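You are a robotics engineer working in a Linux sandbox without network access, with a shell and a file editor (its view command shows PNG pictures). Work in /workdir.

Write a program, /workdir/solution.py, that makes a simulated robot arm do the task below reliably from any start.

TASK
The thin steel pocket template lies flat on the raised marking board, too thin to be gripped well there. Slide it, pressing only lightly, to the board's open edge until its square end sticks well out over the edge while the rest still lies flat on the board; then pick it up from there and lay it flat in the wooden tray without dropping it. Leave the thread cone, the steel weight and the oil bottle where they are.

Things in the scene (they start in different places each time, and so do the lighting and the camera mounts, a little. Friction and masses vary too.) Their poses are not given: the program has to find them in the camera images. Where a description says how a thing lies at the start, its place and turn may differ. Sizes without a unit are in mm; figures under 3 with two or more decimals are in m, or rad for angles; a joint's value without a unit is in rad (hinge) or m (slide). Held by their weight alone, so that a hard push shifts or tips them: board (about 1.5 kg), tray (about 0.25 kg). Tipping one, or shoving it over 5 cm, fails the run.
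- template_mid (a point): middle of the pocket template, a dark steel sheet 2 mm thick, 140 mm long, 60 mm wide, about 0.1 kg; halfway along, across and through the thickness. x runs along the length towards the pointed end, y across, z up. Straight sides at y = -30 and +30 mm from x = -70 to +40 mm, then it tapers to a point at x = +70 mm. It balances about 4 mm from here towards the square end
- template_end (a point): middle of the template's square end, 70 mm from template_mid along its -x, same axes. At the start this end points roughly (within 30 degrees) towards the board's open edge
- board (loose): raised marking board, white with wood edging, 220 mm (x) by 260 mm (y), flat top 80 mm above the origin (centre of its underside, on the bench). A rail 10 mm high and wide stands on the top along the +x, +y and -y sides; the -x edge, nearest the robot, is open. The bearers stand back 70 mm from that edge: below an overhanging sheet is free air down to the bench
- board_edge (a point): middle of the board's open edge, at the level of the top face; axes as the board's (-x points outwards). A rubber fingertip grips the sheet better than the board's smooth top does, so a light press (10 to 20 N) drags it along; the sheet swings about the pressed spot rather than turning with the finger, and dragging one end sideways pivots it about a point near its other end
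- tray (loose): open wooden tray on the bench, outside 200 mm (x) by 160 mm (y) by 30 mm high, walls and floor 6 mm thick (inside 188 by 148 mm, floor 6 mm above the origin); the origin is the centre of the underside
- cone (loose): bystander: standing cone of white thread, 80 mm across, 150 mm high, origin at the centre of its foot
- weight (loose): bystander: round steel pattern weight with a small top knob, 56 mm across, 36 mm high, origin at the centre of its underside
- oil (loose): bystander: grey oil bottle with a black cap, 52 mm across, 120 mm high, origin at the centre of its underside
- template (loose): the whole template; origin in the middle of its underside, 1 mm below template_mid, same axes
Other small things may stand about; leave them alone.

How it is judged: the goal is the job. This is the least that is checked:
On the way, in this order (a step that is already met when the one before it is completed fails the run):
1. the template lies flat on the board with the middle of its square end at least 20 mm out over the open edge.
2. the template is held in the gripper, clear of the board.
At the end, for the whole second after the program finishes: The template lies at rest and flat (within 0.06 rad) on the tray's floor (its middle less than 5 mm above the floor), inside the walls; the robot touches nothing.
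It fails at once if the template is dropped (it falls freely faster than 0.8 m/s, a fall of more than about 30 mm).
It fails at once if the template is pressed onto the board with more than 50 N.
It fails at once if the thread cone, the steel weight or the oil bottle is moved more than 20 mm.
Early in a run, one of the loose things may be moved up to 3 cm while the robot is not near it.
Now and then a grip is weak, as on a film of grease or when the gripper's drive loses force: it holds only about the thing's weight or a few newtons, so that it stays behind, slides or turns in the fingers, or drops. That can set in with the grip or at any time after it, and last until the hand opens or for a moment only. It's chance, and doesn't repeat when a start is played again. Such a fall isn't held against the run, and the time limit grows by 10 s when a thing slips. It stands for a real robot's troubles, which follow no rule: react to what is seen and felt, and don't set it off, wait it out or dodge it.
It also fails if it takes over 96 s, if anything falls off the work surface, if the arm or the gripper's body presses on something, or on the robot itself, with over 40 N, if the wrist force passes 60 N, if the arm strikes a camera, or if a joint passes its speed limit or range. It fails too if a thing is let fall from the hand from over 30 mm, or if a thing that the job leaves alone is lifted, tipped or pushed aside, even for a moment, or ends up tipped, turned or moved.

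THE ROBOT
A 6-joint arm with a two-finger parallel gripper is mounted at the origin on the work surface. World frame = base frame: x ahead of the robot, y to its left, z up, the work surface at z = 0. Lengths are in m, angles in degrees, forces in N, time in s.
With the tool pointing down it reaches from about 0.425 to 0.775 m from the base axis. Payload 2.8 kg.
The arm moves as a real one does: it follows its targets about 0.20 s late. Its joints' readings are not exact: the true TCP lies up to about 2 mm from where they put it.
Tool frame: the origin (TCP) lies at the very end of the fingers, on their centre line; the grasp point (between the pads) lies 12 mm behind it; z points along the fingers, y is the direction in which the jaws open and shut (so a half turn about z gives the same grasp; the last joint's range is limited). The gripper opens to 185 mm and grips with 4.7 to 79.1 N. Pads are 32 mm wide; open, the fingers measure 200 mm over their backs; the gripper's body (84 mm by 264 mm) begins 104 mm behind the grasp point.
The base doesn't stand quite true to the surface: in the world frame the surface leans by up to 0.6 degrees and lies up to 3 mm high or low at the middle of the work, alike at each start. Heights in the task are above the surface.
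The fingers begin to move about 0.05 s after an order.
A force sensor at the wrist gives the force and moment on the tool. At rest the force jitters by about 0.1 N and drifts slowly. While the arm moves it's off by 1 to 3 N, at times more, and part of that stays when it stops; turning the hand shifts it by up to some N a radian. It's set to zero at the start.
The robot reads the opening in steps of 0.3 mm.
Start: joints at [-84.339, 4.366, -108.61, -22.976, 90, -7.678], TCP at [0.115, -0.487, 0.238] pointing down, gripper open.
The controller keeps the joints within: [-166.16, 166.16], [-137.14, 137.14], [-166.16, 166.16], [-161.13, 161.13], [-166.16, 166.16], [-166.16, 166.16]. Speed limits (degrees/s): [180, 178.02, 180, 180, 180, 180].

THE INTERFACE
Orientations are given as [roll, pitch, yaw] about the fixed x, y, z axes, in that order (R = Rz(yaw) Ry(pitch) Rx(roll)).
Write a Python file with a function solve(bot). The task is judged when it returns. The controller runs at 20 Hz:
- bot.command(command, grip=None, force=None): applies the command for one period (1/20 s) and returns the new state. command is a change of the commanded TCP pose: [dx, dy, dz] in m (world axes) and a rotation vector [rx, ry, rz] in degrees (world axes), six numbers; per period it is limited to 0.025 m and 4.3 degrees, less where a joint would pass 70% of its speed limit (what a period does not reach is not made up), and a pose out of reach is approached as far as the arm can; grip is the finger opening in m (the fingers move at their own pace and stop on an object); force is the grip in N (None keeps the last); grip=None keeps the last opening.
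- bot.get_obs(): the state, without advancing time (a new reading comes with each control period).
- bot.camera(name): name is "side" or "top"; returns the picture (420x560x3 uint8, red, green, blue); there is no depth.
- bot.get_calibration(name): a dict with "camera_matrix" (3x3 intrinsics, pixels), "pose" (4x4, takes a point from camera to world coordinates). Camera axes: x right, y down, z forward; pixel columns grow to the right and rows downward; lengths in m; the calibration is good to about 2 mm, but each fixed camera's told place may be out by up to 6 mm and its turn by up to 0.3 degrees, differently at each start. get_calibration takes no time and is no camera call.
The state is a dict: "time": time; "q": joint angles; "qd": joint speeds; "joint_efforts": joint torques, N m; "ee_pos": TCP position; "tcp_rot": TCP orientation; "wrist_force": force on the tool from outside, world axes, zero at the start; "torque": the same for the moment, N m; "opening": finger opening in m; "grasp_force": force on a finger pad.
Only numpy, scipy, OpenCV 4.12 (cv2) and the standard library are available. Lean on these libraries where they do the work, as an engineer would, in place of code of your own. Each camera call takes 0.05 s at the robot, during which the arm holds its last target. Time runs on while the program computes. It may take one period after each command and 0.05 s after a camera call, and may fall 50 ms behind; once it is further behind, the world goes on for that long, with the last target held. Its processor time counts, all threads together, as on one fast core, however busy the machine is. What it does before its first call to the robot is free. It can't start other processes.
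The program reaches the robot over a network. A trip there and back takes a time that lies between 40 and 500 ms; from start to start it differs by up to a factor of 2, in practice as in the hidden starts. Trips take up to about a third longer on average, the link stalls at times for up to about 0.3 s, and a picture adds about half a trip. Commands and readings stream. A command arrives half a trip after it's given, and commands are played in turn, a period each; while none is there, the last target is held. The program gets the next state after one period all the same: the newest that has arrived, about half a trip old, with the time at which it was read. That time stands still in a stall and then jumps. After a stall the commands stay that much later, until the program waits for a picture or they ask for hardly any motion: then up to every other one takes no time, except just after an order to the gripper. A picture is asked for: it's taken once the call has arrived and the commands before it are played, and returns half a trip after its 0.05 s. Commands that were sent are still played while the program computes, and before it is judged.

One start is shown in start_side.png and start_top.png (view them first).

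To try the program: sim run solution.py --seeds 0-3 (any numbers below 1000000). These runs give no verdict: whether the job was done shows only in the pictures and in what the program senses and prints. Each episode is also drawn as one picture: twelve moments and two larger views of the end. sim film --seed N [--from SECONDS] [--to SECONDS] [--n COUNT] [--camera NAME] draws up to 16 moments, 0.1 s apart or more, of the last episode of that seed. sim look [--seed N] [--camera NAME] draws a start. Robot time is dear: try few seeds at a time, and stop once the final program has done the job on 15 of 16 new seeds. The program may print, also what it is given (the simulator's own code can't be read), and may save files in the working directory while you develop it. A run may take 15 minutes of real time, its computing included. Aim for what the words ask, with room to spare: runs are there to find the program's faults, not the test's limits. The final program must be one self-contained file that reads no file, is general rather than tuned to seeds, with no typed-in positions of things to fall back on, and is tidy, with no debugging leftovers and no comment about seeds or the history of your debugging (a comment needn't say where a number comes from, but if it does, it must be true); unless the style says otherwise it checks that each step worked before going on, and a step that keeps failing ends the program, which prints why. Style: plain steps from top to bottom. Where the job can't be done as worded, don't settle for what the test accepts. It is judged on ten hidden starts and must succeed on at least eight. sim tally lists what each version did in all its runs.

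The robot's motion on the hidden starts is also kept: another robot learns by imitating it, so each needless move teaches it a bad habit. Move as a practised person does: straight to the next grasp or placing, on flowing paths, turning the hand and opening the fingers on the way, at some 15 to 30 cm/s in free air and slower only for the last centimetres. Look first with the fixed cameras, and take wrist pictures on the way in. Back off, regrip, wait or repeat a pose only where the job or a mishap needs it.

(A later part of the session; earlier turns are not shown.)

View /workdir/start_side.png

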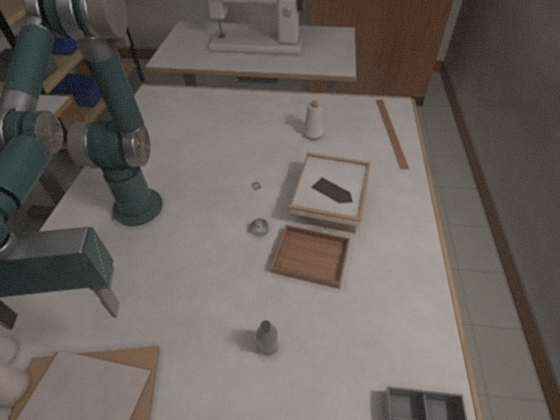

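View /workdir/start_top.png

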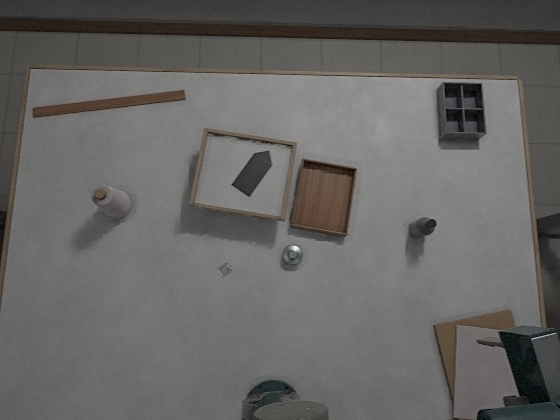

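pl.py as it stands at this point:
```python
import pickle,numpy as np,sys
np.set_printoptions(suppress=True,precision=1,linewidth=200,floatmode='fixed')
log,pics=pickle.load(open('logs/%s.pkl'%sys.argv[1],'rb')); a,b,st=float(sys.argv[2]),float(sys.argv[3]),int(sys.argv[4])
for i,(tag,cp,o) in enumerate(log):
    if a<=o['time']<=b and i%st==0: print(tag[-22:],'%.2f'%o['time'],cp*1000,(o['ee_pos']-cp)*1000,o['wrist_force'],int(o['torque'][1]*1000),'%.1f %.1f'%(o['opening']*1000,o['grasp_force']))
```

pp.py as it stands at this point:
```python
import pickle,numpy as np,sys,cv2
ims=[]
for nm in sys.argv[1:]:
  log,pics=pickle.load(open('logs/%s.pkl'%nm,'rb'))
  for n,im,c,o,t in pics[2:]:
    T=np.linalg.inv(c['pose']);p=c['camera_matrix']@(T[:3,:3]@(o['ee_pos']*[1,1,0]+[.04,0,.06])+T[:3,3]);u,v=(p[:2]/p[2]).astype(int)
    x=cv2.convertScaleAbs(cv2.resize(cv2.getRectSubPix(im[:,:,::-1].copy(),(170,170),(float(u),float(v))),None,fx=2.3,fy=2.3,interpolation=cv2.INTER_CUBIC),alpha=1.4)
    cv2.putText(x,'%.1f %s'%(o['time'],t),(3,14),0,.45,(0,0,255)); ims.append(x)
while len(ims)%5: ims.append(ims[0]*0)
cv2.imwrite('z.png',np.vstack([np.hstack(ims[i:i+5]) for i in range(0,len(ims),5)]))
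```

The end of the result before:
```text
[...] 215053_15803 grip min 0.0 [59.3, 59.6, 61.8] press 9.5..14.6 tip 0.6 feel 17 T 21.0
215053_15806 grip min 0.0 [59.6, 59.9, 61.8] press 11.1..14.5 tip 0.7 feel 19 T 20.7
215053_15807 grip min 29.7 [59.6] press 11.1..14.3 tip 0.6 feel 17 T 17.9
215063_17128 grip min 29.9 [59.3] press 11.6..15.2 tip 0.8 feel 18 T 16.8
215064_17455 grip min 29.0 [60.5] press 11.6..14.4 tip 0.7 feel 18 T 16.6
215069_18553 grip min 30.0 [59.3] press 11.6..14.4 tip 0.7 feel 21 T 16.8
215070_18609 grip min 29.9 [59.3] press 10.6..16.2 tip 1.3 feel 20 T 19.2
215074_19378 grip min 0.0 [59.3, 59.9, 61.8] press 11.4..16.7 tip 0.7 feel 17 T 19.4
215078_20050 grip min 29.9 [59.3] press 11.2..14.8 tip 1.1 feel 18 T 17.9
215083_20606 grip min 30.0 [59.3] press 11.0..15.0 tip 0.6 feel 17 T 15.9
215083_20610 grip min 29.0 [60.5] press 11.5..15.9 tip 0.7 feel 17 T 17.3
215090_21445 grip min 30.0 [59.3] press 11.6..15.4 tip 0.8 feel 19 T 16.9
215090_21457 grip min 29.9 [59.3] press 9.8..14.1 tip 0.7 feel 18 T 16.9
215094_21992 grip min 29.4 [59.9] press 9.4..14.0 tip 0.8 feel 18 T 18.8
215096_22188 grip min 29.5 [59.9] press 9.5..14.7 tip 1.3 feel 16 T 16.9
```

```bash
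cd /workdir; python3 pl.py 215053_15803 11.7 13.2 1; echo; python3 pl.py 215053_15806 11.8 13 1; echo;python3 pl.py 215074_19378 11 12 1; echo; python3 pl.py 214755_5338 12.2 12.6 1;  python3 pp.py 215053_15803 215074_19378 215064_17455
```

View /workdir/z.png

```text
e_overhang/set_fingers 11.71 [463.9 226.4  75.3] [-0.1 -0.6  1.6] [-4.6  1.4  0.1] -58 88.0 0.0
e_overhang/set_fingers 11.76 [463.9 226.4  75.3] [-0.0 -0.5  1.3] [-4.7  1.4 -0.0] -53 81.1 0.0
e_overhang/set_fingers 11.80 [463.9 226.4  75.3] [ 0.1 -0.5  1.3] [-4.7  1.4 -0.0] -48 73.9 0.0
e_overhang/set_fingers 11.86 [463.9 226.4  75.3] [ 0.2 -0.5  1.2] [-5.0 -0.0  0.1] 50 63.6 0.2
e_overhang/set_fingers 11.90 [463.9 226.4  75.3] [ 0.2 -0.5  1.2] [-5.0  1.6  0.2] -26 59.3 30.0
e_overhang/set_fingers 11.96 [463.9 226.4  75.3] [ 0.2 -0.5  1.2] [-5.0  1.2  0.5] 14 59.3 30.0
take_overhang/move 12.01 [463.9 226.4  75.5] [ 0.2 -0.4  1.0] [-5.0  1.3  0.8] 9 59.3 30.0
take_overhang/move 12.06 [463.9 226.4  76.0] [ 0.2 -0.5  0.5] [-4.9  1.3  1.0] 15 59.3 30.0
take_overhang/move 12.11 [463.9 226.4  77.3] [ 0.2 -0.5 -0.9] [-4.6  1.3  0.4] -69 59.6 17.1
take_overhang/move 12.12 [463.9 226.4  79.7] [ 0.2 -0.4 -3.3] [-4.3  1.3  0.6] -109 59.6 14.7
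take_overhang/move 12.21 [463.9 226.4  83.3] [ 0.2 -0.4 -6.9] [-4.4  1.3  0.4] -103 59.6 12.8
take_overhang/move 12.26 [463.9 226.4  88.0] [  0.2  -0.5 -11.6] [-4.4  1.1  0.6] -92 59.6 12.8
take_overhang/move 12.32 [463.9 226.4  93.4] [  0.2  -0.5 -17.1] [-4.4  1.1  0.5] -88 59.6 12.8
take_overhang/move 12.36 [463.9 226.4  99.0] [  0.2  -0.5 -22.7] [-4.4  1.2  0.6] -101 59.6 12.8
take_overhang/move 12.40 [463.9 226.4 104.2] [ -0.0  -0.5 -27.9] [-3.5  1.6  0.9] -230 59.6 12.8
take_overhang/move 12.44 [463.9 226.4 108.4] [ -1.2  -0.9 -32.2] [-4.0  1.5 -0.1] -171 59.6 12.8
take_overhang/move 12.51 [463.9 226.4 111.6] [ -3.4  -1.7 -34.0] [-5.4  1.6 -2.0] -6 59.6 12.8
take_overhang/move 12.55 [463.9 226.4 113.6] [ -3.8  -1.8 -33.3] [-5.5  1.3 -2.2] -15 59.6 12.8
take_overhang/move 12.61 [463.9 226.4 114.6] [ -3.1  -1.5 -28.5] [-4.5  3.3 -1.6] -147 57.7 1.3
take_overhang/move 12.63 [463.9 226.4 114.9] [ -2.5  -1.4 -26.0] [-3.4  0.1 -0.4] -120 50.5 0.0
look_again/move 12.70 [463.8 226.4 114.9] [ -1.6  -1.0 -18.8] [-4.4  2.0 -0.1] -70 42.4 0.0
look_again/move 12.76 [463.6 226.3 114.9] [ -1.0  -0.8 -13.2] [-4.5  1.4  0.0] -50 40.9 0.0
look_again/move 12.80 [463.3 226.1 114.9] [-0.5 -0.5 -9.8] [-4.3  1.3 -0.1] -47 40.2 0.0
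look_again/move 12.85 [462.9 225.9 115.0] [ 0.2 -0.2 -6.4] [-4.2  1.4  0.1] -43 40.2 0.0
look_again/move 12.91 [462.3 225.6 115.0] [ 1.0  0.2 -3.5] [-4.5  1.0  0.3] -58 39.9 0.0
look_again/move 12.96 [461.9 225.3 115.0] [ 1.6  0.5 -2.0] [-4.5  1.5  0.1] -56 39.9 0.0
look_again/move 13.01 [461.6 225.2 115.0] [ 2.0  0.6 -1.1] [-4.8  1.0  0.2] -52 39.9 0.0
look_again/move 13.06 [461.4 225.1 115.0] [ 1.9  0.7 -0.7] [-4.6  1.3 -0.0] -59 39.9 0.0
look_again/move 13.10 [461.3 225.0 115.0] [ 1.8  0.6 -0.5] [-4.8  1.1 -0.1] -50 39.9 0.0

e_overhang/set_fingers 11.82 [498.4 197.8  75.1] [ 0.2 -0.5  1.2] [-0.8 -1.3  0.2] 32 59.3 30.0
e_overhang/set_fingers 11.88 [498.4 197.8  75.1] [ 0.2 -0.5  1.2] [-0.9 -1.6  0.3] 40 59.3 30.0
take_overhang/move 11.93 [498.4 197.8  75.2] [ 0.2 -0.5  1.0] [-1.0 -1.7  0.3] 60 59.3 30.0
take_overhang/move 11.97 [498.4 197.8  75.8] [ 0.2 -0.5  0.4] [-1.1 -1.6  0.7] 77 59.3 30.0
take_overhang/move 12.03 [498.4 197.8  77.1] [ 0.3 -0.5 -0.9] [-0.6 -1.9  0.3] -31 59.6 16.7
take_overhang/move 12.07 [498.4 197.8  79.5] [ 0.2 -0.5 -3.4] [-0.4 -1.8  0.3] -37 59.9 6.1
take_overhang/move 12.12 [498.4 197.8  83.1] [ 0.2 -0.5 -7.0] [-0.5 -1.7  0.1] -43 59.9 4.9
take_overhang/move 12.17 [498.4 197.8  87.8] [  0.2  -0.5 -11.7] [-0.5 -1.9  0.3] -45 59.9 4.8
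take_overhang/move 12.22 [498.4 197.8  93.2] [  0.2  -0.5 -17.1] [-0.5 -1.6  0.2] -24 59.9 4.8
take_overhang/move 12.28 [498.4 197.8  98.8] [  0.1  -0.5 -22.7] [ 0.3 -1.4  0.9] -172 59.9 4.8
take_overhang/move 12.32 [498.4 197.8 104.0] [ -1.3  -0.9 -28.0] [-0.5 -1.3 -0.2] -124 59.9 4.8
take_overhang/move 12.38 [498.4 197.8 108.3] [ -3.1  -1.3 -31.4] [-1.0 -1.2 -2.2] -3 59.9 4.8
take_overhang/move 12.43 [498.4 197.8 111.5] [ -3.7  -1.5 -30.9] [-1.3 -1.6 -1.9] 11 59.9 4.8
take_overhang/move 12.47 [498.4 197.8 113.5] [ -3.1  -1.4 -28.7] [-1.1 -2.0 -0.7] -33 56.2 0.0
look_again/move 12.52 [498.4 197.7 113.5] [ -2.2  -1.1 -23.8] [-1.1 -1.1 -0.1] -23 46.8 0.0
look_again/move 12.56 [498.1 197.6 113.6] [ -1.3  -0.7 -19.3] [-0.4 -1.1  0.1] -36 42.7 0.0
look_again/move 12.62 [497.7 197.5 113.8] [ -0.4  -0.3 -12.8] [-0.6 -1.6  0.1] -26 40.6 0.0
look_again/move 12.67 [497.2 197.2 114.1] [ 0.4 -0.0 -9.5] [-0.8 -1.0  0.8] -6 40.2 0.0
look_again/move 12.73 [496.5 196.9 114.4] [ 1.4  0.3 -5.3] [-0.7 -1.6  0.6] -16 39.9 0.0
look_again/move 12.77 [496.0 196.7 114.7] [ 2.1  0.6 -4.1] [-0.3 -1.8  0.6] -28 39.9 0.0
look_again/move 12.82 [495.6 196.5 114.9] [ 2.4  0.8 -2.6] [-0.6 -1.3  0.1] -22 39.9 0.0
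look_again/move 12.88 [495.3 196.4 115.0] [ 2.2  0.8 -2.0] [-0.6 -1.4  0.1] -11 39.9 0.0
look_again/move 12.93 [495.3 196.4 115.0] [ 2.0  0.7 -1.4] [-0.6 -1.5 -0.2] 1 39.9 0.0

e_overhang/set_fingers 11.03 [ 488.6 -125.0   75.2] [ 0.2 -0.7  1.2] [0.9 1.3 0.6] 4 59.3 30.0
take_overhang/move 11.07 [ 488.6 -125.0   75.3] [ 0.2 -0.7  1.1] [1.0 1.2 0.9] 0 59.3 30.0
take_overhang/move 11.12 [ 488.6 -125.0   75.8] [ 0.2 -0.7  0.5] [1.0 1.3 1.0] 0 59.3 30.0
take_overhang/move 11.16 [ 488.6 -125.0   77.1] [ 0.3 -0.7 -0.8] [0.9 1.1 1.1] -8 59.3 30.0
take_overhang/move 11.22 [ 488.6 -125.0   79.5] [ 0.2 -0.6 -3.3] [1.5 1.4 0.6] -81 59.9 6.4
take_overhang/move 11.27 [ 488.6 -125.0   83.1] [ 0.2 -0.6 -6.8] [1.2 1.3 0.6] -58 59.9 5.3
take_overhang/move 11.32 [ 488.6 -125.0   87.8] [  0.2  -0.6 -11.5] [1.3 1.2 0.6] -68 59.9 5.2
take_overhang/move 11.36 [ 488.6 -125.0   93.3] [  0.2  -0.6 -17.0] [1.4 1.3 0.7] -62 59.9 5.2
take_overhang/move 11.41 [ 488.6 -125.0   98.9] [ -0.4  -0.3 -22.8] [2.0 1.2 0.3] -178 59.9 5.2
take_overhang/move 11.47 [ 488.6 -125.0  104.1] [ -2.4   0.5 -27.6] [ 1.4  1.3 -1.7] -71 59.9 5.2
take_overhang/move 11.53 [ 488.6 -125.0  108.4] [ -3.7   1.0 -29.4] [ 0.6  0.9 -2.3] -21 59.9 5.2
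take_overhang/move 11.56 [ 488.6 -125.0  111.5] [ -3.6   1.0 -29.8] [ 0.4  1.4 -1.9] -24 59.9 5.1
take_overhang/move 11.62 [ 488.6 -125.0  113.5] [ -2.6   0.6 -25.6] [ 0.3  1.3 -0.2] -58 47.1 0.0
look_again/move 11.67 [ 488.6 -125.0  113.5] [ -1.9   0.3 -20.2] [1.4 1.1 0.1] -66 42.4 0.0
look_again/move 11.71 [ 488.4 -124.9  113.7] [ -1.4   0.1 -16.1] [0.8 1.1 0.5] -76 41.2 0.0
look_again/move 11.78 [ 488.0 -124.8  113.8] [ -0.7  -0.1 -10.3] [ 1.0  1.4 -0.4] -72 40.2 0.0
look_again/move 11.82 [ 487.6 -124.7  114.1] [ 0.0 -0.3 -7.5] [0.8 1.7 0.6] -43 40.2 0.0
look_again/move 11.87 [ 487.1 -124.6  114.4] [ 0.8 -0.5 -5.0] [1.5 1.6 0.4] -64 39.9 0.0
look_again/move 11.92 [ 486.6 -124.5  114.7] [ 1.5 -0.7 -3.4] [ 1.4  1.5 -0.1] -56 39.9 0.0
look_again/move 11.97 [ 486.2 -124.4  114.9] [ 1.6 -0.7 -2.4] [ 1.6  1.1 -0.3] -68 39.9 0.0

lay_in_tray/move 12.20 [438.5 -22.5 110.0] [-32.3 -79.6   3.0] [-1.9 -0.5 -0.8] 39 59.6 29.7
lay_in_tray/move 12.25 [443.8 -10.1 110.0] [-32.5 -80.4   3.0] [-1.8 -0.1  0.0] 52 59.6 29.7
lay_in_tray/move 12.29 [449.1   2.3 110.0] [-33.5 -82.9   3.0] [-2.0  0.1 -0.3] 47 59.6 29.7
lay_in_tray/move 12.33 [454.4  14.7 110.0] [-34.5 -85.1   3.0] [-1.4 -0.5 -0.7] 40 59.6 29.7
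lay_in_tray/move 12.40 [459.7  27.2 110.0] [-32.9 -81.2   3.0] [-1.2  0.3 -0.6] 35 59.6 29.7
lay_in_tray/move 12.44 [465.0  39.6 110.0] [-33.8 -83.4   3.1] [-1.0  0.6 -1.2] -10 59.9 10.1
lay_in_tray/move 12.50 [470.3  52.0 110.0] [-33.1 -81.6   3.0] [-0.6 -0.1 -1.1] 35 59.3 30.0
lay_in_tray/move 12.55 [475.6  64.4 110.0] [-33.3 -82.1   3.0] [-1.3 -0.3 -1.0] 27 59.3 30.0
lay_in_tray/move 12.60 [480.9  76.8 110.0] [-33.6 -82.7   3.1] [-1.5 -0.2 -1.1] 39 59.3 30.0
```

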